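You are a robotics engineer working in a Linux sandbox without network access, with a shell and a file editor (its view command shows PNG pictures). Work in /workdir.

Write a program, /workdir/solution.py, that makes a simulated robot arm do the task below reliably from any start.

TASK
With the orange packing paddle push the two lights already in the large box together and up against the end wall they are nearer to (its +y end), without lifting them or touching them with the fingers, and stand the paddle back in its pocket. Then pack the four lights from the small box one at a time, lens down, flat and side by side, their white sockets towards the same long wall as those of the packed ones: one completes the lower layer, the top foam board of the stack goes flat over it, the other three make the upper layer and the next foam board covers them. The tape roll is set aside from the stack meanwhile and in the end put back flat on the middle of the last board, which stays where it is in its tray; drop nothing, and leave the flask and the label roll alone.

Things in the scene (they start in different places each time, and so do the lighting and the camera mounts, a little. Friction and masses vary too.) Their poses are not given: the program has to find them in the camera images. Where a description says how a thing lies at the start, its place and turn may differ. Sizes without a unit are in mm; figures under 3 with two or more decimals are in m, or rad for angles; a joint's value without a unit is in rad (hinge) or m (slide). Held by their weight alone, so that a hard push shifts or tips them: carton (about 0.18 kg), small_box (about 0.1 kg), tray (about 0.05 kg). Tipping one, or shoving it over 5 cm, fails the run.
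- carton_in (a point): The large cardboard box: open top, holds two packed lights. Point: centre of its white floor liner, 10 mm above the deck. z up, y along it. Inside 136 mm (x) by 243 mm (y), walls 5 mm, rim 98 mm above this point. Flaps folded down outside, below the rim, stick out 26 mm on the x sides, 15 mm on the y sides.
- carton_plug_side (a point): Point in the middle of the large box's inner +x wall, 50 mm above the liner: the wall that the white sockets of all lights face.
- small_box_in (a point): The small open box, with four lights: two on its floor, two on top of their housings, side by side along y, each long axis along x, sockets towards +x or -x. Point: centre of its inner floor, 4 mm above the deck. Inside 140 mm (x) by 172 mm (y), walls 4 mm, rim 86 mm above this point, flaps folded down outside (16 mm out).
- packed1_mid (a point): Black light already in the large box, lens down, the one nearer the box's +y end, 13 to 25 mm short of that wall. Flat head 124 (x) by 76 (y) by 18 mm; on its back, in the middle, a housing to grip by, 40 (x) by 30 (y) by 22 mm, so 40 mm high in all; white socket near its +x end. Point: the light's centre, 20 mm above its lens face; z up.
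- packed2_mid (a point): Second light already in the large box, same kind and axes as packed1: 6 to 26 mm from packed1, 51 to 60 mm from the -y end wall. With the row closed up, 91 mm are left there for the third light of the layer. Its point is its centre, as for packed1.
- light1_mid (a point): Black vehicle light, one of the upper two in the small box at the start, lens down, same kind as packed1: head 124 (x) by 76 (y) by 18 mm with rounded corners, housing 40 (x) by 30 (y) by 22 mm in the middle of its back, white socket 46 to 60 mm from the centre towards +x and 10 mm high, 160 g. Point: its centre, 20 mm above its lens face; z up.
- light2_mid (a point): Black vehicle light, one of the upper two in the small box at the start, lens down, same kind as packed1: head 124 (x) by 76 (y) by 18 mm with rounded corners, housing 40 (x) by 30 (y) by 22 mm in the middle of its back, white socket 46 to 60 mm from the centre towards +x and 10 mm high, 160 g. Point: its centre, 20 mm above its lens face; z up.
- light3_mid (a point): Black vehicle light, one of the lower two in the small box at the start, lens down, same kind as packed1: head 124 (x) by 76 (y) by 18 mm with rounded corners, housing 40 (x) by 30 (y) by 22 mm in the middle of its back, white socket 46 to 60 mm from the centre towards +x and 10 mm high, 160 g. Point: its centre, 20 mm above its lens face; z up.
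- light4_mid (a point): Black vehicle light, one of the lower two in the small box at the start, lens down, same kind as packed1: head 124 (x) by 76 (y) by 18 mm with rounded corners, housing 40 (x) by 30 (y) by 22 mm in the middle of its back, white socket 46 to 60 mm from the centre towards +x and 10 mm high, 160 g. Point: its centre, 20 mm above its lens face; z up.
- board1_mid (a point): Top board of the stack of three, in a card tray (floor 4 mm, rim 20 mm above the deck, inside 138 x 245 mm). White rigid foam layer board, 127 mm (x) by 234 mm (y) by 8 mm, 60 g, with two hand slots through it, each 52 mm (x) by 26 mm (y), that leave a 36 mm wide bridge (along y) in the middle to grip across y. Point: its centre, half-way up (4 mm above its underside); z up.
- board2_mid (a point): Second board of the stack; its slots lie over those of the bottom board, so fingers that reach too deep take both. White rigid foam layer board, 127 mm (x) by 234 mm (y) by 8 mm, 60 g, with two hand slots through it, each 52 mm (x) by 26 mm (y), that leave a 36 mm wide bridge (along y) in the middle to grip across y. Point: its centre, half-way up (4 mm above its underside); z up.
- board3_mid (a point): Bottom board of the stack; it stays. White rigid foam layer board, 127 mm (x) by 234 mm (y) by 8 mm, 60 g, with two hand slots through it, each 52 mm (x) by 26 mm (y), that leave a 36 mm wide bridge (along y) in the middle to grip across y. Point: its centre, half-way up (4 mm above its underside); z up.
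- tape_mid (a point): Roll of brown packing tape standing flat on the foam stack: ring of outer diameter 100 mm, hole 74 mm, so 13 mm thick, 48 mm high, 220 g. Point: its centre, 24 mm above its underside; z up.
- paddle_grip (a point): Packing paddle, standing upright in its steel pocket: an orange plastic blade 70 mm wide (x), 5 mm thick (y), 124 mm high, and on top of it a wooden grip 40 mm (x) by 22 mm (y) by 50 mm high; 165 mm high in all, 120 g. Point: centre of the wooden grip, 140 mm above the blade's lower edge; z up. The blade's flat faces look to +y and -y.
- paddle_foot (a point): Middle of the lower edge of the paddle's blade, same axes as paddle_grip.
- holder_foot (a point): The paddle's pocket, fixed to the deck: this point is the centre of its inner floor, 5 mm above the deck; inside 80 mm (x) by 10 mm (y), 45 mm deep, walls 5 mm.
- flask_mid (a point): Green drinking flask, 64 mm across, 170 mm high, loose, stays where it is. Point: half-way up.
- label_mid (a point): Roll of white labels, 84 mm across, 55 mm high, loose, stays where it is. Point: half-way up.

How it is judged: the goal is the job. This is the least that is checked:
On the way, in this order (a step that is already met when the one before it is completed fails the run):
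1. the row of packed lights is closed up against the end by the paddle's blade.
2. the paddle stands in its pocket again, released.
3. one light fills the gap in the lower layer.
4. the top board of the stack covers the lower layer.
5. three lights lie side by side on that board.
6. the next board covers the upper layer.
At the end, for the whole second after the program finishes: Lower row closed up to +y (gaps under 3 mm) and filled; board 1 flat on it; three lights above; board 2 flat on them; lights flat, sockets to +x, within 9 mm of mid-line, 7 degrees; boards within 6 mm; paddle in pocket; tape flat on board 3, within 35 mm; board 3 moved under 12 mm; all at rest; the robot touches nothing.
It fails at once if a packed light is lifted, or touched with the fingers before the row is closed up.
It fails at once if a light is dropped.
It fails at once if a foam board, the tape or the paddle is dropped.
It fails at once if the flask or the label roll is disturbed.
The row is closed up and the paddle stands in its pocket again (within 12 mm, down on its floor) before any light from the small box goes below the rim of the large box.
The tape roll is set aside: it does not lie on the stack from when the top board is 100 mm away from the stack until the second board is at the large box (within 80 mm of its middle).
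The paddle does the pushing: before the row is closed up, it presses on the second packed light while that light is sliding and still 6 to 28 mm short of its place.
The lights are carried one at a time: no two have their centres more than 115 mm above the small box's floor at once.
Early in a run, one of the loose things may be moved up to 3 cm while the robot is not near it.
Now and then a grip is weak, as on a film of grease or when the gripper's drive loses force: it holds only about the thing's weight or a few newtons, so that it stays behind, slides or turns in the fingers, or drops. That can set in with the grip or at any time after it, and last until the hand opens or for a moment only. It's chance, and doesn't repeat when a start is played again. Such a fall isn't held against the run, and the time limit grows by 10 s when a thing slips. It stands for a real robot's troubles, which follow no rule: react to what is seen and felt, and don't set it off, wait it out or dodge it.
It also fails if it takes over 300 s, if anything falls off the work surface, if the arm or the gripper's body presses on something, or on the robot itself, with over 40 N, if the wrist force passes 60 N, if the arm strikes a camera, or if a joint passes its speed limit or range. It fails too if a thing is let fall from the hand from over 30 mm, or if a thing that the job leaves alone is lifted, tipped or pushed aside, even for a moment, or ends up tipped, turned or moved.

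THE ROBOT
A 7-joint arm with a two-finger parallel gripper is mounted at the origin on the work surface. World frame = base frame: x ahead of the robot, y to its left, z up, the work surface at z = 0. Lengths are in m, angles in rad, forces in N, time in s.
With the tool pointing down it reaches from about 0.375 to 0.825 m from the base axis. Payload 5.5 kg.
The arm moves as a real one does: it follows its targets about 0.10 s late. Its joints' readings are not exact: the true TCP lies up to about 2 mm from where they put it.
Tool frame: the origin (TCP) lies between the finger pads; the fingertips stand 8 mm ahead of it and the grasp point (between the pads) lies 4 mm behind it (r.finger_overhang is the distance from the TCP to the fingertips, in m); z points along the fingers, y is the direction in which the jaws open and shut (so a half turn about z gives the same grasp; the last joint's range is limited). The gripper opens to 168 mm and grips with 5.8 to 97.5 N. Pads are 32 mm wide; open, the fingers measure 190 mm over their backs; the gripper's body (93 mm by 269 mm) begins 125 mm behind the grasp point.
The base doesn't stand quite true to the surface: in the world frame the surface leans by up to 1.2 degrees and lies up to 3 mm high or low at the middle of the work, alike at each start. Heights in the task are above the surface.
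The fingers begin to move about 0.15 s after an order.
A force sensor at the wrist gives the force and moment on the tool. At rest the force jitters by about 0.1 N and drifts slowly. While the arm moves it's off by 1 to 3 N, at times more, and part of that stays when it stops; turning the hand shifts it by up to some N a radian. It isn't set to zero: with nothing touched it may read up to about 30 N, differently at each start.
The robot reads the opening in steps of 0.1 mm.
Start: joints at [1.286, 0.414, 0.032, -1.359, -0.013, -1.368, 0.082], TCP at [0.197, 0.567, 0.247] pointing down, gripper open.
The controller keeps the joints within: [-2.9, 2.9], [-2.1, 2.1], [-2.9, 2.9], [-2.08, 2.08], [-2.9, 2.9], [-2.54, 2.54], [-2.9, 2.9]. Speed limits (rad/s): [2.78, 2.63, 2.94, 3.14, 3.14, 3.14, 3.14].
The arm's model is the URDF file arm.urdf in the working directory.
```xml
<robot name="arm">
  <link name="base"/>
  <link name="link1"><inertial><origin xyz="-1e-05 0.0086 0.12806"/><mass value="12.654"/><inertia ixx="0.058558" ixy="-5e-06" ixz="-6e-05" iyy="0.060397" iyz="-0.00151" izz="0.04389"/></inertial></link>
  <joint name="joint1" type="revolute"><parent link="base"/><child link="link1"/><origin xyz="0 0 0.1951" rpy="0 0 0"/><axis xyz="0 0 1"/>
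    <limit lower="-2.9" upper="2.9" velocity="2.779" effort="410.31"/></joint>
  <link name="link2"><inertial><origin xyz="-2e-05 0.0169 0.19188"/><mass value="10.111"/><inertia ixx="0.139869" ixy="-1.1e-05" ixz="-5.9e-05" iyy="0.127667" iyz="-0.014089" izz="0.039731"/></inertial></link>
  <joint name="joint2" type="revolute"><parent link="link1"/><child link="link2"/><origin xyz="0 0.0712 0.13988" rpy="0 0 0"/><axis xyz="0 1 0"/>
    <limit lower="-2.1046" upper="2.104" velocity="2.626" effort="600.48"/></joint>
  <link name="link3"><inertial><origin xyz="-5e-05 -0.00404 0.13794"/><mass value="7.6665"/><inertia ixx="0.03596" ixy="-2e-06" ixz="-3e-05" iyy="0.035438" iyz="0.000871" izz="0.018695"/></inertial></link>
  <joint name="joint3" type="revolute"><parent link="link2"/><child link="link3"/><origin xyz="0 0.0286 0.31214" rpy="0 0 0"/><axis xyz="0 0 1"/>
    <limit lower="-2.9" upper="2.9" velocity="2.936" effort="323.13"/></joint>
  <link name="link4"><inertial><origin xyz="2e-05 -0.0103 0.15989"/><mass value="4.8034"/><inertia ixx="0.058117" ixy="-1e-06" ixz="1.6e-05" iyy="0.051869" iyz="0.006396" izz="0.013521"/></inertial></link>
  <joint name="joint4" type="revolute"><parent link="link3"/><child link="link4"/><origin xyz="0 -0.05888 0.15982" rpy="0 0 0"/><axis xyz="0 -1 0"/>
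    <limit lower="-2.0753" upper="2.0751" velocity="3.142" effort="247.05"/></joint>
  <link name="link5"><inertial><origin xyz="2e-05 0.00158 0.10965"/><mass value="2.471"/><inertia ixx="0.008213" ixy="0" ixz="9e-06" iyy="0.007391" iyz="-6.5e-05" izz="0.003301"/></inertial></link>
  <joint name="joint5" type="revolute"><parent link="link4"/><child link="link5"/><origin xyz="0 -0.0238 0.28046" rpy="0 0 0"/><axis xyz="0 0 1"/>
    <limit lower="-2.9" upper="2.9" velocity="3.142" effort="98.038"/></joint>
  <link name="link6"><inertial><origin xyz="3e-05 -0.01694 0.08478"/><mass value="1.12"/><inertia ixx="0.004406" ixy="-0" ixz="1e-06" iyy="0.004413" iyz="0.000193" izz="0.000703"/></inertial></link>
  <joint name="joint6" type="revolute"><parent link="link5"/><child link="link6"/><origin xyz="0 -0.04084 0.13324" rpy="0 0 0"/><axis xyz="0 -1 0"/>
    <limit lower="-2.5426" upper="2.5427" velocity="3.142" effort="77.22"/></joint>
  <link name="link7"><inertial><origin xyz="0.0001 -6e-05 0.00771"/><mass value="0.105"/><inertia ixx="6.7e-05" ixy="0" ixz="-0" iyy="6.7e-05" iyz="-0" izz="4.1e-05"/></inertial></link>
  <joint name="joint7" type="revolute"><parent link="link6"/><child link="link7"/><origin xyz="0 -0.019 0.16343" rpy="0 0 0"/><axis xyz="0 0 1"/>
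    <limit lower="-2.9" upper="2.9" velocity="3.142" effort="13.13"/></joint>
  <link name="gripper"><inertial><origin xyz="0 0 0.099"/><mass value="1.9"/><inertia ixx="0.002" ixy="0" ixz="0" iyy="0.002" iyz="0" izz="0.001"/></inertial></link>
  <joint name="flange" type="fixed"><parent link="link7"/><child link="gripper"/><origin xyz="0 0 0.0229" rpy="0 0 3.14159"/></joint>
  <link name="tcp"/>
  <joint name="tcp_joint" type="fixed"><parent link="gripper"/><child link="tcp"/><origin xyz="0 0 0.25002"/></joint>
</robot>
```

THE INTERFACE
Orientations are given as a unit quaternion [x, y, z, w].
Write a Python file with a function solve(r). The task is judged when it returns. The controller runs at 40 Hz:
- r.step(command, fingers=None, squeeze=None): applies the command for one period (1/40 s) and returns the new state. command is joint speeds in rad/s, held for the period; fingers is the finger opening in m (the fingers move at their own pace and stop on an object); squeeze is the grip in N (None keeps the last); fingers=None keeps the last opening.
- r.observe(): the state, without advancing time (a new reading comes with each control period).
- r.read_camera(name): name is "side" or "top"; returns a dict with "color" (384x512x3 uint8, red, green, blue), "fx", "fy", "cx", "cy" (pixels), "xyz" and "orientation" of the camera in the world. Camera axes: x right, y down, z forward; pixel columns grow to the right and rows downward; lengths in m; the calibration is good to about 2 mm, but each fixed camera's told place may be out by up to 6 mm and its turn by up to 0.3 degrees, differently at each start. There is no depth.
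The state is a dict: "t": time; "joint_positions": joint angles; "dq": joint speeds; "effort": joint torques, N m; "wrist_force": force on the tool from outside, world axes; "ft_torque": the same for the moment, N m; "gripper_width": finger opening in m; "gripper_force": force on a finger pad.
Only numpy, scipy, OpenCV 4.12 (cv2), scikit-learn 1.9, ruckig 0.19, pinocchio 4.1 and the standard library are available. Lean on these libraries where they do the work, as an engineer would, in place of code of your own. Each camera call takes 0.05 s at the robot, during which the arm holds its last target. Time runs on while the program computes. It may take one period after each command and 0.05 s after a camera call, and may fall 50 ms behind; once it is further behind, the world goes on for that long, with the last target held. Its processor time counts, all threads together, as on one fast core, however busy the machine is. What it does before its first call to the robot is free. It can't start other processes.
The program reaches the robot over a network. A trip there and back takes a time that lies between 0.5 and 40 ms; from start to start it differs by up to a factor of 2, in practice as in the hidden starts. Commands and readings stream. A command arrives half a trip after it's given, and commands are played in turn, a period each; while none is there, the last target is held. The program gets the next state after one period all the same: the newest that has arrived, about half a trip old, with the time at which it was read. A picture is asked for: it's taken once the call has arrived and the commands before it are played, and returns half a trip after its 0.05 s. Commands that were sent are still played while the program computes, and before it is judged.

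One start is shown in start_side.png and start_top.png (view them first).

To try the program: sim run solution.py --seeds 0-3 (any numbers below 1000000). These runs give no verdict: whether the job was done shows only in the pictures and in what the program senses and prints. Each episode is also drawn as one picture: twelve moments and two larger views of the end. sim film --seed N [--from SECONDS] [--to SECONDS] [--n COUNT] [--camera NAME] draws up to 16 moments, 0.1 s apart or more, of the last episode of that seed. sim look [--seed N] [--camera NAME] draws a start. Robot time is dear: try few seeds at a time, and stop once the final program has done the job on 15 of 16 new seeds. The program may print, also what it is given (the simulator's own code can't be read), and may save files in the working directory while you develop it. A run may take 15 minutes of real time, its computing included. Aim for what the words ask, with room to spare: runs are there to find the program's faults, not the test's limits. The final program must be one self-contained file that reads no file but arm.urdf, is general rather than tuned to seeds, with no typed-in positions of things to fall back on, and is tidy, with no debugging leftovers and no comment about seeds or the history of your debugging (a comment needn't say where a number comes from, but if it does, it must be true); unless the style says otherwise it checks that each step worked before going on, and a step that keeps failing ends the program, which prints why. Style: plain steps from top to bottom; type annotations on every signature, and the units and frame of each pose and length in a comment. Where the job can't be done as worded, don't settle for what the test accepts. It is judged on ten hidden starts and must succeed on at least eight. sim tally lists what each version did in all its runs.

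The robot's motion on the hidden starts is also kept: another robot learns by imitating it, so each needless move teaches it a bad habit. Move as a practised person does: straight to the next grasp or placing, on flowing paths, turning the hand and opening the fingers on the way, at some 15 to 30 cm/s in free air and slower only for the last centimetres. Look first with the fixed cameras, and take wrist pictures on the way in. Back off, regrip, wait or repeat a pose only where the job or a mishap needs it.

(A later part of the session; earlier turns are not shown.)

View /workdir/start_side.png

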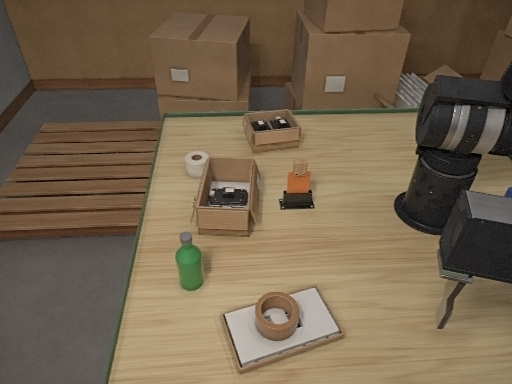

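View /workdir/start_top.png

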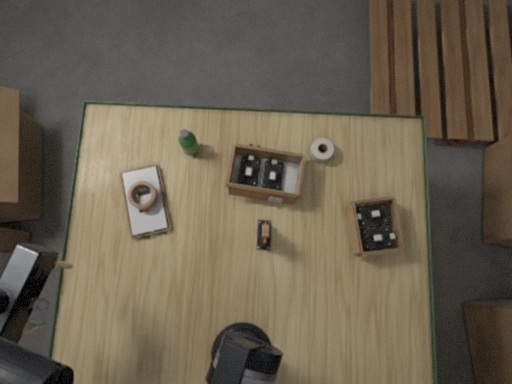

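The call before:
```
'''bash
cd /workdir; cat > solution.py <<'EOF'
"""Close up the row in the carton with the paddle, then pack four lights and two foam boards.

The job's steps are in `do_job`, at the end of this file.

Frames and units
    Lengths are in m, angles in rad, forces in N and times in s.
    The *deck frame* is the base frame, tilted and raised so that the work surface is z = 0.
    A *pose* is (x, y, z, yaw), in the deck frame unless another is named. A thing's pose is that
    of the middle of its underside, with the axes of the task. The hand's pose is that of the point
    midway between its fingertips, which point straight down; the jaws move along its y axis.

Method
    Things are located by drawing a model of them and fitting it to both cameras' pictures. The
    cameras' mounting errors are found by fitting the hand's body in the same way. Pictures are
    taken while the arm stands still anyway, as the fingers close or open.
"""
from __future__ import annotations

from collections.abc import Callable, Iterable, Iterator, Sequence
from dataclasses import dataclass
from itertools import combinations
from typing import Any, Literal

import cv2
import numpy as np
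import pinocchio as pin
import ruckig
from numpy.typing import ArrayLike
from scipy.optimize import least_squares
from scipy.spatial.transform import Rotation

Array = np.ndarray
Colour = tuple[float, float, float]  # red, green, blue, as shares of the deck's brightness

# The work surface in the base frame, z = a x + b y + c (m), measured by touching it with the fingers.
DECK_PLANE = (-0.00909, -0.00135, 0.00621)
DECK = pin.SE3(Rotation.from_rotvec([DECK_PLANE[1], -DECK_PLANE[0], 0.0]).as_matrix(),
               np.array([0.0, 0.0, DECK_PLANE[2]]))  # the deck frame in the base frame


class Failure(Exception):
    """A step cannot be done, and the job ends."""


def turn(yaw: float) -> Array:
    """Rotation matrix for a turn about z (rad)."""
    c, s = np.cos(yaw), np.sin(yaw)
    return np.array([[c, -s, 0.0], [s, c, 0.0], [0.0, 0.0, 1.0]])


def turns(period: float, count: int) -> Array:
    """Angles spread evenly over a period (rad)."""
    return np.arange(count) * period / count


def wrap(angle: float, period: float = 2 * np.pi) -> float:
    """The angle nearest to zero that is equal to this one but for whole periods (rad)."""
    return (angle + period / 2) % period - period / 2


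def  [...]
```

        pictures = {name: arm.robot.read_camera(name) for name in self.errors}
        tips, frame = arm.measured(), arm.fingertips(np.array(arm.state["joint_positions"]))
        sway = turn(bearing(tips)) @ (0.0, BODY_SWAY, 0.0)
        self.body = np.r_[frame.act(np.array([0.0, 0.0, BODY_CENTRE])) + sway, tips[3]]
        self.fresh.clear()
        span = max(arm.state["gripper_width"], arm.opening) + 0.045
        # The body, the fingers and the brackets: x by y, between two heights (m, hand's frame).
        boxes = (0.07, 0.275, (BODY_UNDERSIDE, 0.26)), (0.04, span, (0.0, 0.15)), (0.13, 0.03, (0.14, 0.19))
        hand = [np.vstack([np.c_[outline(x, y), np.full(4, z)] for z in heights]) @ turn(tips[3]).T + tips[:3]
                for x, y, heights in boxes]
        hand += [self.held.corners] if self.held else []
        for name, picture in pictures.items():
            self.told[name] = Camera(
                np.array([picture["fx"], picture["fy"]]), np.array([picture["cx"], picture["cy"]]),
                DECK.rotation.T @ Rotation.from_quat(picture["orientation"]).as_matrix(),
                DECK.actInv(np.array(picture["xyz"], float)))
            camera, image = self.told[name].corrected(self.errors[name]), picture["color"].astype(np.float32)
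            self.clear_of_links[name] = blank_out(np.ones(image.shape[:2], np.float32), camera, arm.links())
            clear = cv2.erode(blank_out(self.clear_of_links[name], camera, hand), np.ones((3, 3)))
            self.views[name] = View(name, camera, image / deck_brightness(image, clear, camera), clear)

    def sight_hand(self, name: str) -> None:
        """Find the hand's body in one camera's latest picture, and keep that for the calibration."""
        view = View(name, self.views[name].camera, self.views[name].image, self.clear_of_links[name])
        hand = Thing("hand", HAND_BODY, self.body.copy())
        scene, window = [*self.standing(), hand], window_round(view, [hand], 4)
        if window is None or shares_seen(view, scene, [[hand]])[0] < 0.2:
            return
        behind = (draw(view.camera, scene, window, 1).faces == 0) & (cut(view.clear, window) > 0)
        if behind.any():
            view.backdrop = np.median(cut(view.image, window)[behind], axis=0)
        if sum(list(s.pixels) == [name] for s in self.sightings) < 3:
            snap(view, scene, [hand], 0.01)
        covariance = refine(view, scene, [hand], 6)[0]
        if abs(hand.pose[3] - self.body[3]) < 0.04:
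            self.sightings.append(Sighting({name: view.camera.project(hand.middle)}, self.body[:3], covariance[:2, :2]))

    def calibrate(self, cameras: Sequence[str] = ("top", "side")) -> None:
        """Sight the hand, solve for the camera errors from all sightings, and correct the poses."""
        for name in cameras:
            self.sight_hand(name)
        points = np.array([s.point for s in self.sightings])
        weights = np.linalg.inv(np.linalg.cholesky([s.covariance for s in self.sightings]))
        pixels = {n: np.array([s.pixels.get(n, c.centre) for s in self.sightings]) for n, c in self.told.items()}
        signs = {n: np.array([[(n in s.pixels) * sign] for s in self.sightings]) for n, sign in zip(pixels, (1, -1))}

        def errors_of(scaled: Array) -> dict[str, Array]:
            return dict(zip(self.errors, (scaled * MOUNT_DOUBT).reshape(2, 6)))

        def misfit(scaled: Array) -> Array:
            gaps = sum(signs[n] * (self.told[n].corrected(error).point(pixels[n], points[:, 2]) - points)
                       for n, error in errors_of(scaled).items())
            return np.r_[np.einsum("nij,nj->ni", weights, gaps[:, :2]).ravel(), scaled]

        solution = np.concatenate(list(self.errors.values())) / MOUNT_DOUBT
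        for loss, scale in (("soft_l1", 1.5), ("cauchy", 2.5)):
            solution = least_squares(misfit, solution, loss=loss, f_scale=scale, max_nfev=10, ftol=1e-3).x
        self.errors, before = errors_of(solution), self.views["top"].camera
        for name, view in self.views.items():
            view.camera = self.told[name].corrected(self.errors[name])
        for thing in self.standing():
            thing.pose[:2] = self.views["top"].camera.point(before.project(thing.middle), thing.middle[2])[:2]

    def refresh(self, thing: Thing) -> None:
        """Locate a thing, with its holder and all that shows in it, unless that is done already."""
        base = thing.holder or thing
        if base not in self.fresh:
            self.fresh.add(base)
            self.locate(base)

    def locate(self, base: Thing, pair: bool = False) -> None:
        """Find a thing again in the latest pictures, and those of its contents that show.

        With `pair`, the cameras may disagree, and what each saw is kept for the calibration.
        """
        scene, group, loose = self.standing(), [base, *self.contents(base)], self.showing(base)
        movers = [base, *loose]
        shares = {v: dict(zip(movers, shares_seen(v, scene, [group] + [[t] for t in loose])))
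                  for v in self.views.values()}
        views = sorted((v for v in shares if shares[v][base] > 0.35),
                       key=lambda v: -min(shares[v][base], 1.0) - 0.3 * (v.name == "top"))
        before = {t: t.pose.copy() for t in movers}
        for thing in movers:
            thing.match = np.nan
        if views and not pair:
            self.track(group, views, 0.04)
            for thing in loose:
                if showing_it := [v for v in views if shares[v][thing] > 0.5]:
                    self.track([thing], showing_it, 0.035 if thing.shape is TAPE else 0.012)
                    thing.guessed = False

        riders = {t: relative(t.pose, base.pose) for t in group if t not in movers}
        fits: dict[Thing, list[Fit]] = {}
        for view in views:
            if fits and pair:
                snap(view, scene, group, 0.02)
            elif fits and apart(base.pose, before[base]) < JUMP:
                base.pose = (base.pose + before[base]) / 2  # so as not to hand on the first view's error
            seen = [t for t in movers if shares[view][t] > 0.3]
            for thing, covariance in zip(seen, refine(view, scene, seen)):
                fit = Fit(view, thing.pose.copy(), covariance, view.camera.project(thing.middle))
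                fits.setdefault(thing, []).append(fit)
                if thing.facing < 2.0 and not thing.guessed:
                    thing.facing += socket_evidence(view, scene, thing)
        for thing, own in fits.items():
            thing.pose = own[0].pose if pair else merged(own, before[thing])
            if pair and len(own) == 2 and thing.shape not in (TRAY, PADDLE):
                covariance = (own[0].covariance + own[1].covariance)[:2, :2]
                self.sightings.append(Sighting({f.view.name: f.pixel for f in own}, thing.middle, covariance))
            self.face_right_way(thing, own[0].view)
        for thing, offset in riders.items():
            thing.pose = shifted(base.pose, *offset)

    def track(self, group: list[Thing], views: list[View], reach: float) -> None:
        """Bring things to the pixel where they are, up to `reach` (m) away. A jump has to be clear."""
        scene, first, before = self.standing(), group[0], [t.pose for t in group]

        def mismatch(poses: list[Array]) -> float:
            for thing, pose in zip(group, poses):
                thing.pose = pose
            return 1 - float(np.mean([snap(view, scene, group, 0.002) for view in views[::-1]]))

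        first.match = snap(views[0], scene, group, reach)
        if apart(first.pose, before[0]) > JUMP:
            snap(views[0], scene, group, 0.01, np.linspace(-0.24, 0.24, 9))
            after = [t.pose for t in group]
            first.match = 1 - mismatch(after if mismatch(after) < min(0.8 * mismatch(before), 0.6) else before)
        if first.missing and views[0].name == "side":
            first.match = np.nan  # the side view shows too much shade to tell that a thing is gone

    def face_right_way(self, thing: Thing, view: View) -> None:
        """Turn a light's pose half round if the evidence has come to speak against it."""
        if thing.facing < 0:
            thing.pose, thing.facing = end_for_end(thing.pose), -thing.facing
            refine(view, self.standing(), [thing])


# ---------------------------------------------------------------------------------------------
# Searching for things: all of them at the start, and one that has fallen
# ---------------------------------------------------------------------------------------------

@dataclass
class Kit:
    """The things of the task by name."""
    carton: Thing
    packed: list[Thing]  # the one nearer the carton's +y end first
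    small_box: Thing
    tray: Thing
    boards: list[Thing]  # from the top down
    tape: Thing
    pocket: Thing
    paddle: Thing
    flask: Thing
    label_roll: Thing
    inland: Array  # x, y (m, deck frame) of spots well away from the deck's edge


def plan_of(view: View, z: float) -> Array:
    """The picture as it would look from straight above, for things at height z (m) above the deck."""
    pixels = view.camera.project(np.dstack([PLAN, np.full(PLAN.shape[:2], z)]))
    return cv2.remap(view.image * view.clear[..., None], pixels.astype(np.float32), None, cv2.INTER_LINEAR)


def peaks(score: Array, count: int = 1, spacing: int = 14) -> list[tuple[int, int]]:
    """The cells of the highest peaks of a score over the plan, at least `spacing` cells apart."""
    found, score = [], score.astype(np.float32)
    for _ in range(count):
        column, row = cv2.minMaxLoc(score)[3]
        found.append((row, column))
        cv2.circle(score, (column, row), spacing, -10.0, -1)
    return found


def at_height(view: View, pose: Array, height: float, z: float) -> Array:
    """The deck-frame pose at z (m) of a thing of some height (m) whose top shows as at a given pose."""
    pixel = view.camera.project(pose[:3] + (0.0, 0.0, height))
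    return np.r_[view.camera.point(pixel, z + height)[:2], z, pose[3]]


def light_poses(top: View, z: float, count: int) -> list[Array]:
    """Rough deck-frame poses at z (m) of white labels in black surroundings, the likeliest first."""
    plan = plan_of(top, z + LIGHT_HEIGHT)
    ring = (np.abs(np.hypot(*np.mgrid[-7:8, -7:8]) - 6.25) < 0.75).astype(np.uint8)
    score = cv2.blur(plan[..., 2], (3, 3)) - cv2.dilate(cv2.blur(plan[..., 0], (2, 2)), ring)
    merits = {}
    for cell in peaks(score, count, 8):
        trial = Thing("light", LIGHT, np.r_[PLAN[cell], z, 0.0])
        merits[trial] = snap(top, [trial], [trial], 0.008, turns(2 * np.pi, 12)) + score[cell] / 2
    return [t.pose for t in sorted(merits, key=merits.get, reverse=True)]


def board_poses(top: View, z: float, allowed: Array) -> list[Array]:
    """Rough deck-frame poses at z (m) of the three best board-shaped white patches in allowed cells."""
    plan = plan_of(top, z + BOARD_HEIGHT)
    white = ((plan[..., 2] > 0.88 * plan[..., 0]) & (plan[..., 2] > 0.7) & allowed).astype(np.uint8)
    yaws, cells = turns(np.pi, 30), np.dstack(np.mgrid[-34:35, -34:35]) * PLAN_CELL
    kernels = [Thing("board", BOARD, np.array([0, 0, 0, yaw])).distance(cells) == 0 for yaw in yaws]
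    cover = np.dstack([cv2.filter2D(white, cv2.CV_32F, k / k.sum(), borderType=cv2.BORDER_CONSTANT) for k in kernels])
    return [np.r_[PLAN[cell], z, yaws[np.argmax(cover[cell])]] for cell in peaks(cover.max(axis=2), 3, 25)]


def tape_poses(top: View, z: float, allowed: Array) -> list[Array]:
    """Rough deck-frame poses at z (m) of the three clearest brown rings in the allowed cells."""
    plan = plan_of(top, z + TAPE_HEIGHT)
    off_ring = np.abs(np.hypot(*np.mgrid[-16:17, -16:17]) * PLAN_CELL - 0.0435)  # m
    ring, beside = off_ring < 0.005, np.abs(off_ring - 0.016) < 0.005
    brown = np.minimum((plan[..., 0] - plan[..., 1]) / (plan[..., 0] + 0.1), 0.2)
    score = cv2.filter2D(brown, -1, ring / ring.sum() - 0.5 * beside / beside.sum())
    return [np.r_[PLAN[cell], z, 0.0] for cell in peaks(np.where(allowed, score, -1.0), 3)]


def expect(match: float, least: float, name: str) -> None:
    if not match >= least:
        raise Failure(f"cannot find the {name} in the pictures")


def find_boxes(scene: Scene) -> tuple[Thing, Thing]:
    """Find the two pairs of lights that show, and the box round each pair."""
    top = scene.views["top"]

    def side_by_side(first: Array, second: Array, z: float) -> list[Array]:
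        """Two lights' deck-frame poses at z (m), turned so that the first lies to the +y side."""
        labels = [at_height(top, shifted(p, x=LABEL_OFFSET), LIGHT_HEIGHT, z) for p in (first, second)]
        yaw = bearing(labels[0] - labels[1]) - np.pi / 2
        return [shifted(np.r_[label[:3], yaw], x=-LABEL_OFFSET) for label in labels]

    def carton_round(first: Array, second: Array) -> list[Thing]:
        poses = side_by_side(first, second, CARTON_FLOOR)
        carton = Thing("carton", CARTON, shifted(poses[1], y=0.028, z=-CARTON_FLOOR))  # by the task's gaps
        return [carton] + [Thing("packed light", LIGHT, pose, carton) for pose in poses]

    def small_box_round(first: Array, second: Array) -> list[Thing]:
        poses = side_by_side(first, second, BOX_FLOOR + LIGHT_HEIGHT)
        box = Thing("small box", SMALL_BOX, np.mean(poses, axis=0) * (1, 1, 0, 1))
        upper = [Thing("light", LIGHT, pose, box, facing=0.0) for pose in poses]
        for light in upper:
            snap(top, [box, *upper], [light], 0.010, (0.0, np.pi))
        lower = [Thing("light", LIGHT, shifted(t.pose, z=-LIGHT_HEIGHT), box, guessed=True, facing=0.0) for t in upper]
        return [box, *upper, *lower]

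    pairs = sorted(combinations(light_poses(top, 0.025, 6)[:4], 2), key=lambda pair: apart(*pair))[:2]
    cartons = [carton_round(*pair[::order]) for pair in pairs for order in (1, -1)]
    matches = [snap(top, group, group, 0.004) for group in cartons]
    expect(max(matches), 0.5, "carton")
    with_carton = cartons[np.argmax(matches)]
    with_box = small_box_round(*pairs[1 - np.argmax(matches) // 2])
    expect(snap(top, with_box, with_box, 0.004), 0.5, "small box")
    scene.things += with_carton + with_box
    return with_carton[0], with_box[0]


def find_stack(scene: Scene) -> tuple[Thing, list[Thing], Thing]:
    """Find the large white patch of the top board, with the tray under it and the tape on it."""
    top, z = scene.views["top"], TRAY_FLOOR + 2 * BOARD_HEIGHT  # m above the deck
    outside_boxes = np.min([t.distance(PLAN) for t in scene.things], axis=0) > 0
    pose = board_poses(top, z, outside_boxes)[0]
    tray = scene.add("tray", TRAY, shifted(pose, z=-z))
    boards = [scene.add("board", BOARD, shifted(pose, z=-level * BOARD_HEIGHT), tray) for level in range(3)]
    tape = scene.add("tape", TAPE, tape_poses(top, boards[0].top, tray.distance(PLAN) == 0)[0], tray)
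    expect(snap(top, scene.things, [tray, tape, *boards], 0.008, np.linspace(-0.06, 0.06, 5)), 0.5, "stack of boards")
    return tray, boards, tape


def find_paddle(scene: Scene) -> tuple[Thing, Thing]:
    """Find the orange blade in the side picture, then the paddle and its pocket in the top one."""
    plan = plan_of(scene.views["side"], 0.09)
    orange = cv2.blur((plan[..., 0] - plan[..., 1]) / (plan[..., 0] + 0.1), (15, 11))
    pocket = scene.add("pocket", POCKET, np.r_[PLAN[peaks(orange)[0]], 0.0, 0.0])
    paddle = scene.add("paddle", PADDLE, shifted(pocket.pose, z=POCKET_FLOOR), pocket)
    expect(snap(scene.views["top"], scene.things, [pocket, paddle], 0.04, turns(np.pi, 15)), 0.45, "paddle")
    return pocket, paddle


def find_bystanders(scene: Scene) -> tuple[Thing, Thing]:
    """Find the flask by its green, and the label roll by a search of the whole deck."""
    top = scene.views["top"]
    plan = plan_of(top, 0.06)
    green = cv2.blur(plan[..., 1] - plan[..., 0], (9, 9))
    flask = scene.add("flask", FLASK, np.r_[PLAN[peaks(green)[0]], 0.0, 0.0])
    expect(snap(top, scene.things, [flask], 0.04), 0.4, "flask")
    label_roll = scene.add("label roll", LABEL_ROLL, np.r_[PLAN.mean(axis=(0, 1)), 0.0, 0.0])
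    expect(snap(top, [label_roll], [label_roll], 0.6), 0.6, "label roll")
    return flask, label_roll


def inland_spots(top: View) -> Array:
    """A grid of x, y (m, deck frame) within easy reach and well inside the wood-coloured deck."""
    cell, margin = 0.01, 0.11  # m
    grid = np.dstack(np.mgrid[0.0:0.9:cell, -0.75:0.75:cell])
    pixels = top.camera.project(np.insert(grid, 2, 0.0, axis=2)).astype(np.float32)
    red, _, blue = cv2.split(cv2.remap(cv2.blur(top.image, (3, 3)), pixels, None, cv2.INTER_LINEAR))
    wood = cv2.morphologyEx(((blue < 0.85 * red) & (red > 0.7)).astype(np.uint8), cv2.MORPH_OPEN, np.ones((7, 7)))
    edge = max(cv2.findContours(wood, cv2.RETR_EXTERNAL, cv2.CHAIN_APPROX_SIMPLE)[0], key=cv2.contourArea)
    deck = np.pad(cv2.fillConvexPoly(np.zeros_like(wood), cv2.convexHull(edge), 1), 1)
    inland = cv2.distanceTransform(deck, cv2.DIST_L2, 5)[1:-1, 1:-1] * cell > margin
    radius = np.linalg.norm(grid, axis=2)
    return grid[inland & (radius > 0.455) & (radius < 0.765)]


def survey(scene: Scene) -> Kit:
    """Find all things in the first pictures, and calibrate the cameras against each other."""
    scene.look()
    carton, small_box = find_boxes(scene)
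    tray, boards, tape = find_stack(scene)
    pocket, paddle = find_paddle(scene)
    flask, label_roll = find_bystanders(scene)
    for holder in (carton, small_box, tray, pocket):
        scene.locate(holder, pair=True)
    pocket.pose[:2] = paddle.pose[:2] = (pocket.pose[:2] + paddle.pose[:2]) / 2  # two measures of one place
    scene.calibrate(["side"])  # the top camera sees the hand against the clutter beside the deck
    return Kit(carton, scene.contents(carton), small_box, tray, boards, tape, pocket, paddle, flask, label_roll,
               inland_spots(scene.views["top"]))


def find_fallen(scene: Scene, thing: Thing, guesses: Sequence[Array]) -> Literal["flat", "askew", "lost"]:
    """Find a light, a board or the tape wherever it has come to lie, and tell how it lies.

    Of the guessed deck-frame poses and those that the top picture suggests, it takes the one that
    explains most of what the other things leave unexplained. Its height is chosen in the same way.
    """
    top, others = scene.views["top"], [t for t in scene.things if t is not thing]
    yaws = np.add.outer((0.0, np.pi) if thing.shape is LIGHT else (0.0,), np.linspace(-0.2, 0.2, 5)).ravel()

    def seen_at(pose: Array, z: float) -> Thing:
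        """The thing at height z (m), where the top camera would see it as it does at the given pose."""
        trial = Thing(thing.name, thing.shape, at_height(top, pose, thing.shape.size[2], z))
        trial.holder = next((t for t in others if t.shape in FLOORS and t.distance(trial.pose) == 0), None)
        return trial

    def laid_flat(pose: Array) -> Thing:
        """As `seen_at`, on the highest surface that there is under its middle."""
        return seen_at(pose, max([0.0] + [FLOORS.get(t.shape, t.top) for t in others if t.distance(pose) == 0]))

    def matched(trial: Thing) -> Thing:
        trial.match = snap(top, [*others, trial], [trial], 0.012, yaws)
        return trial

    def merit(trial: Thing) -> float:
        return sum(explained(view, others, trial) for view in scene.views.values())

    if thing.shape is LIGHT:
        suggested = light_poses(top, 0.03, 9)[:6]
    else:
        suggested = (board_poses if thing.shape is BOARD else tape_poses)(top, 0.03, np.ones(PLAN.shape[:2], bool))
    trials = [laid_flat(pose) for pose in [*guesses, *suggested]]
    trials += [seen_at(t.pose, t.holder.top) for t in trials if t.holder and t.shape is BOARD]  # on a rim
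    found = max(map(matched, trials), key=lambda t: merit(t) * max(t.match, 0.0) ** 2)
    for _ in range(2):
        refine(top, [*others, found], [found])
        found = matched(max((seen_at(found.pose, z) for z in np.arange(0.0, 0.125, 0.005)), key=merit))
    refine(top, [*others, found], [found])
    if merit(found) < 15 or found.missing:
        return "lost"

    flat = laid_flat(found.pose)
    lies_flat = merit(flat) > 0.985 * merit(found) - 10 or abs(found.pose[2] - flat.pose[2]) < 0.003
    if flat.holder and flat.pose[2] < flat.holder.top:
        lies_flat &= flat.holder.distance(flat.corners).max() < 0.002
    thing.pose, thing.holder = (flat.pose, flat.holder) if lies_flat else (found.pose, found.holder)
    if thing.shape is LIGHT:
        thing.facing = sum(socket_evidence(view, scene.things, thing) for view in scene.views.values())
        scene.face_right_way(thing, top)
    return "flat" if lies_flat else "askew"


# ---------------------------------------------------------------------------------------------
# Handling
# ---------------------------------------------------------------------------------------------

@dataclass(frozen=True)
class Grip:
    """How one kind of thing is held."""
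    width: float  # m, of the part between the pads
    play: float  # m, left on each side by the open fingers
    height: float  # m, of the fingertips above the thing's underside
    squeeze: float  # N, low enough for the thing to slide before the wrist is overloaded
    sink_speed: float  # m/s
    symmetry: float  # rad, the turn after which the thing lies the same


GRIPS = {LIGHT: Grip(0.030, 0.007, 0.0225, 16.0, 0.15, 2 * np.pi),
         BOARD: Grip(0.036, 0.0075, 0.002, 16.0, 0.11, np.pi),
         TAPE: Grip(0.100, 0.012, 0.018, 16.0, 0.15, np.pi),
         PADDLE: Grip(0.022, 0.016, 0.118, 20.0, 0.12, np.pi)}
RELEASE_PLAY, REGRIP_PLAY = 0.0065, 0.004  # m, left on each side by the fingers when they let go
HEADROOM = 0.015  # m, kept above everything that is passed over
BODY_BERTH = 0.06  # m, kept between the hand's body and the middle of the flask or the paddle
WRIST_OFFSET, WRIST_RANGE = 0.09, 2.83  # rad: the last joint stands at about bearing + offset - yaw
TRIES = 5


@dataclass
class Place:
    """Where a thing is to go."""
    base: Thing | None
    offset: ArrayLike  # the pose in the frame of the base, or in the deck frame if there is none
    aside: float = 0.0  # m: the thing comes down this far towards -y of its place, and moves over when low
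    slack: float = 0.007  # m: how far off the thing's corners may lie

    @property
    def pose(self) -> Array:
        """In the deck frame."""
        return shifted(self.base.pose if self.base else np.zeros(4), *self.offset)

    @property
    def holder(self) -> Thing | None:
        return self.base and (self.base.holder or self.base)

    def miss(self, thing: Thing) -> float:
        """How far (m) a thing's corners were last seen to be off, along any of this place's axes."""
        *gap, yaw = relative(thing.pose, self.pose)
        skew = 0.0 if thing.shape is TAPE else abs(wrap(yaw, GRIPS[thing.shape].symmetry))
        return float((np.abs(gap) + skew * np.r_[thing.shape.size[1::-1], 0.0]).max())

    def holds(self, thing: Thing) -> bool:
        """Whether the thing was last seen lying here."""
        return self.miss(thing) < self.slack and not thing.missing


def turned(pose: Array, period: float) -> list[Array]:
    """A deck-frame pose of the hand, turned by all whole periods (rad) that the last joint allows."""
    options = [shifted(pose, yaw=k * period) for k in range(-4, 5)]
    return [p for p in options if abs(bearing(pose) + WRIST_OFFSET - p[3]) < WRIST_RANGE]


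def grasps(thing: Thing, place: Place) -> list[tuple[Array, Array]]:
    """The pairs of deck-frame hand poses, at a thing and at its place, that the wrist can turn between."""
    grip = GRIPS[thing.shape]
    return [(pick, put) for pick in turned(shifted(thing.pose, z=grip.height), np.pi)
            for put in turned(shifted(place.pose, z=grip.height, yaw=pick[3] - thing.pose[3]), grip.symmetry)]


class Packer:
    """Picks things up, carries them and puts them down."""

    def __init__(self, robot: Any) -> None:
        self.arm = Arm(robot)
        self.scene = Scene(self.arm)
        self.kit = survey(self.scene)
        self.in_hand = np.zeros(4)  # the held thing's pose in the hand's frame
        self.placed: dict[Thing, Place] = {}  # to keep an eye on: the lights, and what was put down last
        self.misses: dict[Thing, float] = {}  # m, how far off its place each thing was last seen

    # --- Paths and poses ---

    def travel(self, goal: Array, creep: float = 0.008, last: float = 0.0) -> Array:
        """A path for the hand to a deck-frame pose, over everything on the way. See `arch`."""
        held, obstacles = self.scene.held, self.scene.standing()
        radius = 0.015 + (np.hypot(*held.shape.size[:2]) if held else 0.08)  # m, kept clear round the hand
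        hang = -self.in_hand[2] if held else 0.0  # m below the fingertips

        def floor(poses: Array) -> Array:
            distances, tops = np.array([t.distance(poses) for t in obstacles]), np.array([[t.top] for t in obstacles])
            for_load = (tops * (distances < radius)).max(axis=0) + HEADROOM + hang
            for_body = (tops * (distances < 0.16)).max(axis=0) + HEADROOM - BODY_UNDERSIDE
            for_elbow = np.sqrt(np.maximum(0.465 ** 2 - (poses[:, :2] ** 2).sum(axis=1), 0.0)) - 0.1
            return np.max([for_load, for_body, for_elbow], axis=0)

        return arch(self.arm.pose, goal, floor, GRIPS[held.shape].sink_speed if held else 0.16, creep, last)

    def hand_for(self, pose: Array) -> Array:
        """The hand's pose that gives the held thing a pose with the least turn, both in the deck frame."""
        hand = shifted(pose, *relative(np.zeros(4), self.in_hand))
        options = turned(hand, GRIPS[self.scene.held.shape].symmetry)
        if not options:
            raise Mishap("the wrist cannot turn that far")
        return min(options, key=lambda p: abs(p[3] - self.arm.pose[3]))

    def grasp_pose(self, thing: Thing, place: Place) -> Array:
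        """The hand's deck-frame pose for the grasp that needs least turning, there and on to the place."""
        grip, yaw = GRIPS[thing.shape], self.arm.pose[3]
        if thing.shape is TAPE:
            thing.pose[3] = place.pose[3]
        pick, put = min(grasps(thing, place),
                        key=lambda pair: abs(pair[0][3] - yaw) + abs(pair[1][3] - pair[0][3]) + 0.2 * abs(pair[1][3]))
        rise = 0.0  # m: grip higher up if the hand's body would come down on the flask or the paddle
        for hand in (pick, put) if thing.shape in (LIGHT, TAPE) else ():
            for tall in (self.kit.flask, self.kit.paddle):
                if Thing("hand", HAND_BODY, hand).distance(tall.pose) < BODY_BERTH:
                    rise = max(rise, tall.top + 0.003 - BODY_UNDERSIDE - hand[2])
        box = thing.holder
        if thing.shape is LIGHT and box and box.shape in LENGTHS:  # the fingers flare: keep them off the rim
            y = relative(pick, box.pose)[1]
            finger = np.interp(box.top - pick[2], (0.040, 0.075), (0.011, 0.021))  # m thick at the rim
            excess = abs(y) + grip.width / 2 + grip.play + finger - LENGTHS[box.shape] / 2
            pick[:3] -= turn(box.pose[3])[:, 1] * np.sign(y) * np.clip(excess, 0.0, 0.004)
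        return shifted(pick, z=rise)

    def free_place(self, thing: Thing, yaw: float) -> Place:
        """The nearest bare spot on the deck with room for the hand and a thing at a yaw (rad)."""
        kit, spots = self.kit, self.kit.inland
        others = [t for t in self.scene.things if t is not thing]
        room = np.maximum(thing.shape.size[:2], (0.0, GRIPS[thing.shape].width / 2 + 0.03)) + 0.02  # m each way
        free = np.min([t.distance(spots) for t in others], axis=0) > room.min()
        for corner in outline(*(2 * room - room.min())) @ turn(yaw)[:2, :2].T:
            free &= np.min([t.distance(spots + corner) for t in others], axis=0) > room.min() / 2
        body = Thing("hand", HAND_BODY, np.array([0.0, 0.0, 0.0, yaw]))
        for tall in (kit.flask, kit.paddle):
            free &= body.distance(tall.pose[:2] - spots) > BODY_BERTH + 0.01
        if not free.any():
            raise Failure(f"there is no room to put the {thing.name} aside")
        best = min(spots[free], key=lambda spot: apart(spot, thing.pose) + 0.3 * apart(spot, kit.carton.pose))
        return Place(None, np.r_[best, 0.0, yaw], slack=0.03)

    # --- The parts of a move ---

    def reach_for(self, thing: Thing, place: Place, doubt: float = 0.0) -> None:
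        """Bring the open fingers round a thing. If it may lie `doubt` (m) higher, feel the way down."""
        arm, grip = self.arm, GRIPS[thing.shape]
        arm.settle_fingers()
        hand, opening = shifted(self.grasp_pose(thing, place), z=doubt), grip.width + 2 * grip.play
        if doubt == 0:
            arm.follow(self.travel(hand), opening)
            return
        arm.follow(self.travel(hand, 0.02, TOUCH_SPEED), opening)
        if arm.touch_down(doubt):
            arm.move_to(shifted(arm.pose, z=0.0015), CREEP_SPEED)

    def open_fingers(self, thing: Thing, play: float) -> None:
        """Let go of a thing, by `play` (m) on each side. It returns as the fingers begin to move."""
        self.arm.opening, self.arm.grip_width = GRIPS[thing.shape].width + 2 * play, None
        self.arm.wait(0.15)

    def close_on(self, thing: Thing, meanwhile: Callable[[], None] = lambda: None) -> None:
        """Close the fingers on a thing and check the grip. `meanwhile` is done as they close."""
        arm, grip = self.arm, GRIPS[thing.shape]
        for attempt in range(TRIES):
            arm.opening, arm.squeeze = grip.width - 0.015, grip.squeeze
            arm.wait(0.2)
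            if attempt == 0:
                meanwhile()
            arm.settle_fingers()
            width, force = arm.state["gripper_width"], arm.state["gripper_force"]
            if abs(width - grip.width) > 0.004:
                raise Slip(f"the fingers closed to {width * 1000:.0f} mm")
            arm.wait(PERIOD)
            if max(force, arm.state["gripper_force"]) > 0.6 * grip.squeeze:
                x, _, z, yaw = relative(thing.pose, arm.pose)
                self.in_hand = np.array([x, 0.0, z, np.pi * round(yaw / np.pi)])  # the pads centre and square it
                self.scene.held, arm.grip_width, arm.weakened = thing, width, False
                return
            print(f"{thing.name}: the grip is weak")
            self.open_fingers(thing, REGRIP_PLAY)
            arm.settle_fingers()
        raise Failure("the gripper has no force")

    def regrip(self, z: float) -> None:
        """Take a new grip on the held thing, which stands on something z (m) above the deck."""
        arm, thing = self.arm, self.scene.held
        thing.pose = shifted(arm.pose, *self.in_hand)
        thing.pose[2] = z
        self.open_fingers(thing, REGRIP_PLAY)
        arm.settle_fingers()
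        too_high = arm.pose[2] - z - GRIPS[thing.shape].height
        if too_high > 0.002 and thing.shape is PADDLE:
            arm.move_to(shifted(arm.pose, z=-too_high), CREEP_SPEED)
        self.close_on(thing)

    def carry(self, route: Callable[[], Array]) -> None:
        """Carry the held thing along a path. If the grip fails as it lifts, set it back and grip anew."""
        arm, start = self.arm, self.arm.pose
        for _ in range(TRIES):
            try:
                arm.follow(route())
                return
            except WeakGrip as mishap:
                print(f"{self.scene.held.name}: {mishap}")
                arm.move_to(start, 0.06)
                self.regrip(start[2] + self.in_hand[2])
        raise Failure("the gripper keeps losing its force")

    def has_landed(self, pose: Array, slack: float) -> bool:
        """Whether the held thing, had it slid down, can stand within `slack` (m) of a deck-frame pose."""
        slide = self.scene.held.shape.size[2] + self.in_hand[2] - 0.004  # m, the most that the pads allow
        now = shifted(self.arm.pose, *self.in_hand)
        return apart(now, pose) < slack and now[2] - pose[2] < slide

    def put_down(self, place: Place, doubt: float = 0.0) -> None:
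        """Carry the held thing to a place, feel it land, let go, and take pictures for the next step.

        `doubt` (m) is how much lower or higher in the fingers the thing may be than it is thought to.
        """
        arm, thing = self.arm, self.scene.held

        def route() -> Array:
            aside = shifted(place.pose, y=place.aside) - place.pose
            path = self.travel(self.hand_for(shifted(place.pose, z=doubt + 0.0007)) - aside, 0.012, TOUCH_SPEED)
            over = stroke(aside, CREEP_SPEED)
            return overlay(path, over, len(path) - len(over) - 2)

        try:
            self.carry(route)
            arm.touch_down(2 * doubt + 0.0022)
        except Bump:
            if not self.has_landed(place.pose, 0.002 + place.aside):
                raise
            print(f"{thing.name}: it landed early, having slid in the fingers")
        thing.pose, thing.holder = shifted(arm.measured(), *self.in_hand), place.holder
        thing.pose[2] = place.pose[2]
        if thing.shape is LIGHT:
            thing.facing = 0.4  # so that one clear view to the contrary outweighs it
        self.open_fingers(thing, RELEASE_PLAY)
        self.scene.look()
        self.scene.held = None

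    def look_ahead(self, place: Place) -> None:
        """With the hand at a thing, sight the hand, what was put down before, and the thing's place."""
        self.scene.look()
        self.scene.calibrate()
        for thing in [*self.placed, place.base]:
            if thing:
                self.scene.refresh(thing)

    # --- Mishaps ---

    def stand_back(self, spot: Array, other_side: bool = False) -> None:
        """Swing the empty hand to the side, so that both cameras see a deck-frame spot, and look."""
        arm, heading = self.arm, bearing(spot)
        heading += 0.75 if (heading < -0.45) != other_side else -0.7
        yaw = np.clip(arm.pose[3], heading - 2.0, heading + 2.0)
        arm.follow(self.travel(np.r_[turn(heading) @ (0.52, 0.0, 0.23), yaw]))
        arm.wait(0.2)
        self.scene.look()

    def sort_out(self, thing: Thing, guesses: Sequence[Array]) -> None:
        """Free the hand and find a thing, perhaps at guessed deck-frame poses. If askew, lay it flat."""
        arm, scene, grip = self.arm, self.scene, GRIPS[thing.shape]
        for _ in range(TRIES):
            if scene.held:
                thing.pose = shifted(arm.pose, *self.in_hand)
            if arm.grip_width is not None:
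                aside = self.free_place(thing, thing.pose[3])
                self.put_down(aside, doubt=0.025)
                guesses = [aside.pose]
            elif arm.opening < arm.state["gripper_width"] + 0.001:
                self.open_fingers(thing, RELEASE_PLAY)
            arm.settle_fingers()
            scene.held = None
            for other_side in (False, True):
                self.stand_back(thing.pose, other_side)
                lies = find_fallen(scene, thing, guesses)
                if lies != "lost":
                    break
            else:
                raise Failure(f"cannot find the {thing.name}; it may have fallen on its side or its back")
            if lies == "flat":
                scene.refresh(thing)
                return
            print(f"{thing.name}: it does not lie flat")
            thing.pose[2] -= 0.008  # take it deeply, since it slopes
            self.reach_for(thing, Place(None, thing.pose), doubt=thing.shape.size[2] - grip.height + 0.02)
            self.close_on(thing)
            self.in_hand[2] = -grip.height
        raise Failure(f"cannot get the {thing.name} to lie flat")

    def mend_placed(self) -> bool:
        """If a thing that was put down is seen to lie wrong, let go, put it right, and return True."""
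        self.misses |= {thing: place.miss(thing) for thing, place in self.placed.items()}
        wrong = [(thing, place) for thing, place in self.placed.items() if not place.holds(thing)]
        self.placed = {thing: place for thing, place in self.placed.items() if thing.shape is LIGHT}
        if wrong and self.scene.held:
            self.open_fingers(self.scene.held, RELEASE_PLAY)
            self.scene.held = None
        for thing, place in wrong:
            print(f"{thing.name}: it does not lie where it was put")
            self.transfer(thing, place, lost=True)
        return bool(wrong)

    # --- A whole move ---

    def transfer(self, thing: Thing, place: Place, lost: bool = False) -> None:
        """Move a light, a board or the tape to a place. If it is `lost`, search for it first."""
        source, doubt = thing.pose.copy(), 0.0  # deck frame; m, about the height at which it lies
        self.placed.pop(thing, None)
        for _ in range(TRIES):
            try:
                if lost:
                    self.sort_out(thing, [source, place.pose])
                    lost, doubt = False, 0.006
                    if place.holds(thing):
                        break
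                self.scene.refresh(thing)
                if thing.guessed or thing.missing or thing.facing < 0.15:
                    print(f"{thing.name}: it has not been seen clearly")
                    self.stand_back(thing.pose)
                    self.scene.refresh(thing)
                if not grasps(thing, place):  # too far for the wrist: turn it in two goes
                    halfway = [self.free_place(thing, thing.pose[3] + yaw) for yaw in (np.pi / 2, -np.pi / 2)]
                    self.transfer(thing, max(halfway, key=lambda p: len(grasps(thing, p))))
                    del self.placed[thing]
                    continue
                source = thing.pose.copy()
                self.reach_for(thing, place, doubt)
                self.close_on(thing, lambda: self.look_ahead(place))
                if not self.mend_placed():
                    self.put_down(place, doubt)
                    break
            except Mishap as mishap:
                print(f"{thing.name}: {mishap}")
                lost = True
        else:
            raise Failure(f"cannot get the {thing.name} to its place")
        self.placed[thing] = place


# ---------------------------------------------------------------------------------------------
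# The job
# ---------------------------------------------------------------------------------------------

ROW_END = CARTON_LENGTH / 2 - 2 * LIGHT_WIDTH  # m, the y in the carton's frame at which the closed row ends
SEAM = 0.0015  # m, left between a light and its neighbour


def row_gap(kit: Kit) -> float:
    """How far (m) the second packed light was last seen to lie short of its place."""
    return ROW_END + LIGHT_WIDTH / 2 - relative(kit.packed[1].pose, kit.carton.pose)[1]


def take_paddle(packer: Packer) -> None:
    """Grip the paddle. Its pocket is fixed and narrow, so sight the hand there before closing."""
    arm, scene, kit = packer.arm, packer.scene, packer.kit
    along = np.clip(relative(kit.paddle.pose, kit.pocket.pose)[0], -0.005, 0.005)  # m, pocket's frame
    in_pocket, in_carton = Place(kit.pocket, (along, 0.0, POCKET_FLOOR, 0.0)), Place(kit.carton, np.zeros(4))
    kit.paddle.pose = in_pocket.pose
    packer.reach_for(kit.paddle, in_carton)
    arm.wait(0.15)
    scene.look()
    scene.calibrate()
    kit.paddle.pose = in_pocket.pose
    hand = packer.grasp_pose(kit.paddle, in_carton)
    if apart(hand, arm.pose) > 0.0008:
        arm.move_to(hand, CREEP_SPEED)
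    packer.close_on(kit.paddle, lambda: scene.refresh(kit.carton))


def push_row(packer: Packer) -> None:
    """Put the blade down behind the second light and push until the carton just begins to give."""
    arm, scene, kit, carton = packer.arm, packer.scene, packer.kit, packer.kit.carton
    behind = ROW_END - row_gap(kit) - 0.016  # m, y in the carton's frame
    hover = 0.004  # m, of the blade above the carton's floor

    def blade_at(y: float, z: float = hover) -> Array:
        """The paddle's deck-frame pose with its +y face at y, and z above the floor, in the carton (m)."""
        return shifted(carton.pose, y=y - BLADE_THICKNESS / 2, z=CARTON_FLOOR + z)

    def renew_grip() -> None:
        print("paddle: it may have slid in the fingers")
        packer.regrip(CARTON_FLOOR)
        arm.move_to(shifted(arm.pose, z=hover), CREEP_SPEED)

    try:
        packer.carry(lambda: packer.travel(packer.hand_for(blade_at(behind))))
    except Bump:
        if not packer.has_landed(blade_at(behind, 0.0), 0.003):
            raise
        renew_grip()
    for _ in range(TRIES):
        if arm.weakened:
            arm.touch_down(hover + 0.001)
            renew_grip()
        arm.move_to(packer.hand_for(blade_at(ROW_END + 0.003)), 0.04)
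        arm.wait(0.15)
        scene.look()
        for light, widths in zip(kit.packed, (1.5, 0.5)):  # look for them where they should now be
            x = relative(light.pose, carton.pose)[0]
            light.pose = shifted(carton.pose, x, ROW_END + widths * LIGHT_WIDTH, CARTON_FLOOR)
        scene.calibrate()
        scene.refresh(carton)
        arm.move_to(arm.pose + shifted(carton.pose, y=-0.004) - carton.pose, 0.04)  # so as not to lift the light
        if row_gap(kit) < 0.004 and not arm.weakened:
            return
    raise Failure("the row does not close up")


def return_paddle(packer: Packer) -> None:
    """Stand the paddle in its pocket. If the blade meets the rim, try a little to either side."""
    offsets = (0, 0), (0, 0.0025), (0, -0.0025), (0.006, 0), (-0.006, 0), (0.012, 0), (-0.012, 0)  # m, pocket's frame
    for x, y in offsets:
        try:
            packer.put_down(Place(packer.kit.pocket, (x, y, POCKET_FLOOR, 0.0)))
            return
        except Bump as mishap:
            print(f"paddle: {mishap}")
            packer.in_hand[2] = POCKET_RIM - packer.arm.deepest
    raise Failure("the paddle does not go into its pocket")


def find_paddle_again(packer: Packer) -> None:
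    """After a slip, check that the paddle has stayed in its pocket."""
    scene, kit = packer.scene, packer.kit
    packer.open_fingers(kit.paddle, GRIPS[PADDLE].play)
    scene.held, kit.paddle.pose = None, shifted(kit.pocket.pose, z=POCKET_FLOOR)
    packer.stand_back(packer.arm.pose)
    scene.refresh(kit.pocket)
    others = [t for t in scene.things if t is not kit.paddle]
    if max(explained(view, others, kit.paddle) for view in scene.views.values()) < 30:
        raise Failure("the paddle has fallen")


def close_row(packer: Packer) -> None:
    """Close up the row with the paddle and stand the paddle back."""
    arm, scene, kit = packer.arm, packer.scene, packer.kit
    for _ in range(TRIES):
        try:
            if not scene.held:
                take_paddle(packer)
            push_row(packer)
            return_paddle(packer)
        except Bump as mishap:
            print(f"paddle: {mishap}")
            arm.move_to(shifted(arm.pose, z=0.02), 0.1)
            scene.look()
        except Slip as mishap:
            print(f"paddle: {mishap}")
            find_paddle_again(packer)
        scene.refresh(kit.carton)
        if not scene.held and row_gap(kit) < 0.0025:
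            return
    raise Failure("cannot close up the row")


def pack_light(packer: Packer, z: float, limit: float) -> float:
    """Pack the next light at z, up against y = limit (m, carton's frame); return the next limit."""
    scene, kit = packer.scene, packer.kit
    light = max(scene.contents(kit.small_box), key=lambda t: t.pose[2] - 0.01 * apart(t.pose, kit.carton.pose))
    spare = limit + CARTON_LENGTH / 2 - LIGHT_WIDTH  # m, left beside it
    offset = (0.0, limit - SEAM - LIGHT_WIDTH / 2, z, 0.0)  # carton's frame
    packer.transfer(light, Place(kit.carton, offset, aside=min(spare / 2 - SEAM, 0.006)))
    return limit - SEAM - LIGHT_WIDTH


def finish(packer: Packer) -> None:
    """Lift the hand clear of the tape and check that the tape lies where it should."""
    arm, scene = packer.arm, packer.scene
    for _ in range(TRIES):
        arm.settle_fingers()
        arm.move_to(shifted(arm.pose, z=0.12), LIFT_SPEED)
        arm.wait(0.15)
        scene.look()
        scene.refresh(packer.kit.tape)
        if not packer.mend_placed():
            return
    raise Failure("things do not stay where they are put")


def do_job(packer: Packer) -> None:
    """The job, step by step. Each thing put down is checked before the next one is lifted."""
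    scene, kit = packer.scene, packer.kit
    first_board = CARTON_FLOOR + LIGHT_HEIGHT  # m above the deck, of each layer's underside
    upper_layer = first_board + BOARD_HEIGHT
    second_board = upper_layer + LIGHT_HEIGHT

    # Close up the row, and fill the lower layer.
    close_row(packer)
    scene.refresh(kit.flask)
    pack_light(packer, CARTON_FLOOR, ROW_END)

    # Set the tape aside, and cover the lower layer.
    for thing in (kit.tray, kit.flask, kit.label_roll):
        scene.refresh(thing)
    packer.transfer(kit.tape, packer.free_place(kit.tape, kit.tray.pose[3]))
    packer.transfer(kit.boards[0], Place(kit.carton, (0.0, 0.0, first_board, 0.0)))

    # Pack the upper layer from the +y end on, and cover it.
    limit = CARTON_LENGTH / 2  # m, y in the carton's frame
    for _ in range(3):
        limit = pack_light(packer, upper_layer, limit)
    packer.transfer(kit.boards[1], Place(kit.carton, (0.0, 0.0, second_board, 0.0)))

    # Put the tape back on the middle of the last board.
    packer.transfer(kit.tape, Place(kit.boards[2], (0.0, 0.0, BOARD_HEIGHT, 0.0), slack=0.015))
    finish(packer)


def solve(r: Any) -> None:
    """Do the job with the robot r, and print how it ended."""
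    cv2.setNumThreads(1)
    try:
        packer = Packer(r)
        do_job(packer)
    except (Failure, Mishap) as reason:
        print(f"Stopped: {reason}")
        return
    misses = ", ".join(f"{thing.name} {miss * 1000:.1f}" for thing, miss in packer.misses.items())
    print(f"Done. Seen off their places, in mm: row {row_gap(packer.kit) * 1000:.1f}, {misses}")
EOF
awk 'length>120{print FILENAME": "FNR": "length}' solution.py; wc -l solution.py; python3 -m pyflakes solution.py 2>&1 | head
cd dev; mkdir -p old; mv parts build.sh old_dev.py old/; mv sol_dev.py old/sol_dev_last.py; ln -s ../solution.py sol_dev.py
cat > wrap.py <<'E'
import sys,pickle,time,traceback,os,importlib.util
import numpy as np
spec=importlib.util.spec_from_file_location('sol','/workdir/solution.py')
np.set_printoptions(suppress=True,linewidth=200,legacy='1.25')
class Rec:
    def __init__(s,r): s.r=r; s.finger_overhang=r.finger_overhang; s.steps=[]; s.pics=[]; s.last=None; s.force_open=0
    def observe(s): s.last=s.r.observe(); return s.last
    def step(s,c,fingers=None,squeeze=None):
        if s.force_open>0: s.force_open-=1; fingers=s.open_to
        s.last=s.r.step(c,fingers=fingers,squeeze=squeeze); s.steps.append((np.array(c),fingers,squeeze,s.last)); return s.last
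    def read_camera(s,n):
        p=s.r.read_camera(n); s.pics.append((n,p,s.last)); return p
mm=lambda p:(np.array(p)*(1e3,1e3,1e3,57.3)).round(1).tolist()
def solve(r):
    S=importlib.util.module_from_spec(spec); sys.modules['sol']=S; spec.loader.exec_module(S)
    R=Rec(r); L=[]; scenes=[]
    LOG=lambda *a:L.append(f"{R.last['t']:6.2f} "+' '.join(map(str,a)))
    S.print=lambda *a:(LOG('PRINT',*a),print(f"{R.last['t']:.1f}",*a))
    look,locate,follow,put,fallen,close=S.Scene.look,S.Scene.locate,S.Arm.follow,S.Packer.put_down,S.find_fallen,S.Packer.close_on
    def look2(self):
        if self.views: scenes.append((len(R.pics)-2,dict(self.errors),[(t.name,t.pose.copy(),t.holder and t.holder.name,t is self.held) for t in self.things]))
        look(self)
    def locate2(self,base,pair=False):
        b=base.pose.copy(); locate(self,base,pair)
        LOG('locate',base.name,round(base.match,2),mm(base.pose),'JUMP'*(S.apart(b,base.pose)>.008),[(t.name,round(t.match,2),mm(S.relative(t.pose,base.pose)))+((round(t.facing,1),) if t.facing<9 else ()) for t in self.showing(base)])
    def fallen2(sc,t,g):
        res=fallen(sc,t,g); LOG('found',res,mm(t.pose)); return res
    def close2(self,t,*a):
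        close(self,t,*a); LOG('grip',t.name,round(self.arm.grip_width*1e3,1),mm(S.relative(t.pose,self.arm.measured())))
    rng=np.random.default_rng(); done=set(); armed=[None]
    cfg=eval(open('/workdir/dev/inject.txt').read())
    def put2(self,place,doubt=0.):
        t=self.scene.held; tag=(id(t),id(place.holder))
        if not doubt and t.name in cfg and tag not in done:
            done.add(tag)
            if rng.random()<cfg[t.name]: armed[0]=rng.uniform(*cfg.get('when',(.08,.7)))
        put(self,place,doubt); LOG('land',t.name,mm(S.relative(S.shifted(self.arm.measured(),*self.in_hand),place.pose)),self.arm.weakened)
    def follow2(self,path,opening=None):
        if armed[0] is not None and self.grip_width is not None:
            n=int(armed[0]*len(path)); armed[0]=None
            def gen():
                for i,p in enumerate(path):
                    if i==n: R.force_open=cfg.get('open',14); R.open_to=self.grip_width+.005; LOG('INJECT',p.round(3))
                    yield p
            class P:
                def __iter__(s): return gen()
                def __getitem__(s,i): return path[i]
                def __array__(s,*a,**k): return path
            return follow(self,P(),opening)
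        return follow(self,path,opening)
    S.Scene.look,S.Scene.locate,S.Arm.follow,S.Packer.put_down,S.find_fallen,S.Packer.close_on=look2,locate2,follow2,put2,fallen2,close2
    try: S.solve(R)
    except Exception as e:
        print(traceback.format_exc()[-700:]); L.append(repr(e))
    finally:
        key=int(R.pics[0][1]['xyz'][0]*1e5); print('key',key,'t',R.last['t'])
        open(f'/workdir/dev/runs/{key}.txt','w').write('\n'.join(L)+'\n'); pickle.dump((R.steps,R.pics,scenes),open(f'/workdir/dev/runs/{key}.pk','wb'))
E
rm -f ways.pk; cat > c20.py <<'E'
from t7 import *
import glob; sys.path.insert(0,'/workdir/dev/old'); import sol_dev_last as O
for f in sorted(glob.glob('dev/cap/*.pk')):
    d=pickle.load(open(f,'rb')); out=[]
    for M in (S,O):
        t=time.process_time(); sc=M.Scene(M.Arm(Fake(d))); k=M.survey(sc); t=time.process_time()-t; [sc.refresh(x) for x in (k.carton,k.small_box,k.tray,k.label_roll,k.flask)]; out.append(np.array([x.pose[:2] for x in sc.things]))
    print(f[8:],round(t,2),np.abs(out[0]-out[1]).max().round(5),end=' | ')
E
OMP_NUM_THREADS=1 python3 c20.py
```

```text
1818 solution.py
s0.pk 0.9 0.00029 | s1.pk 0.85 4e-05 | s10.pk 0.86 0.00031 | s11.pk 0.82 0.0001 | s12.pk 0.88 9e-05 | s13.pk 0.91 0.00021 | s14.pk 0.9 0.00034 | s15.pk 0.8 0.00023 | s16.pk 0.96 0.00014 | s17.pk 0.94 0.00022 | s18.pk 0.84 0.00032 | s19.pk 0.91 7e-05 | s2.pk 0.81 4e-05 | s20.pk 0.93 3e-05 | s21.pk 1.29 0.00096 | s22.pk 0.9 8e-05 | s23.pk 0.87 2e-05 | s3.pk 0.91 0.00031 | s4.pk 1.28 0.00017 | s5.pk 0.83 6e-05 | s6.pk 0.88 0.00013 | s7.pk 0.94 8e-05 | s8.pk 0.88 2e-05 | s9.pk 0.98 2e-05 |
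```

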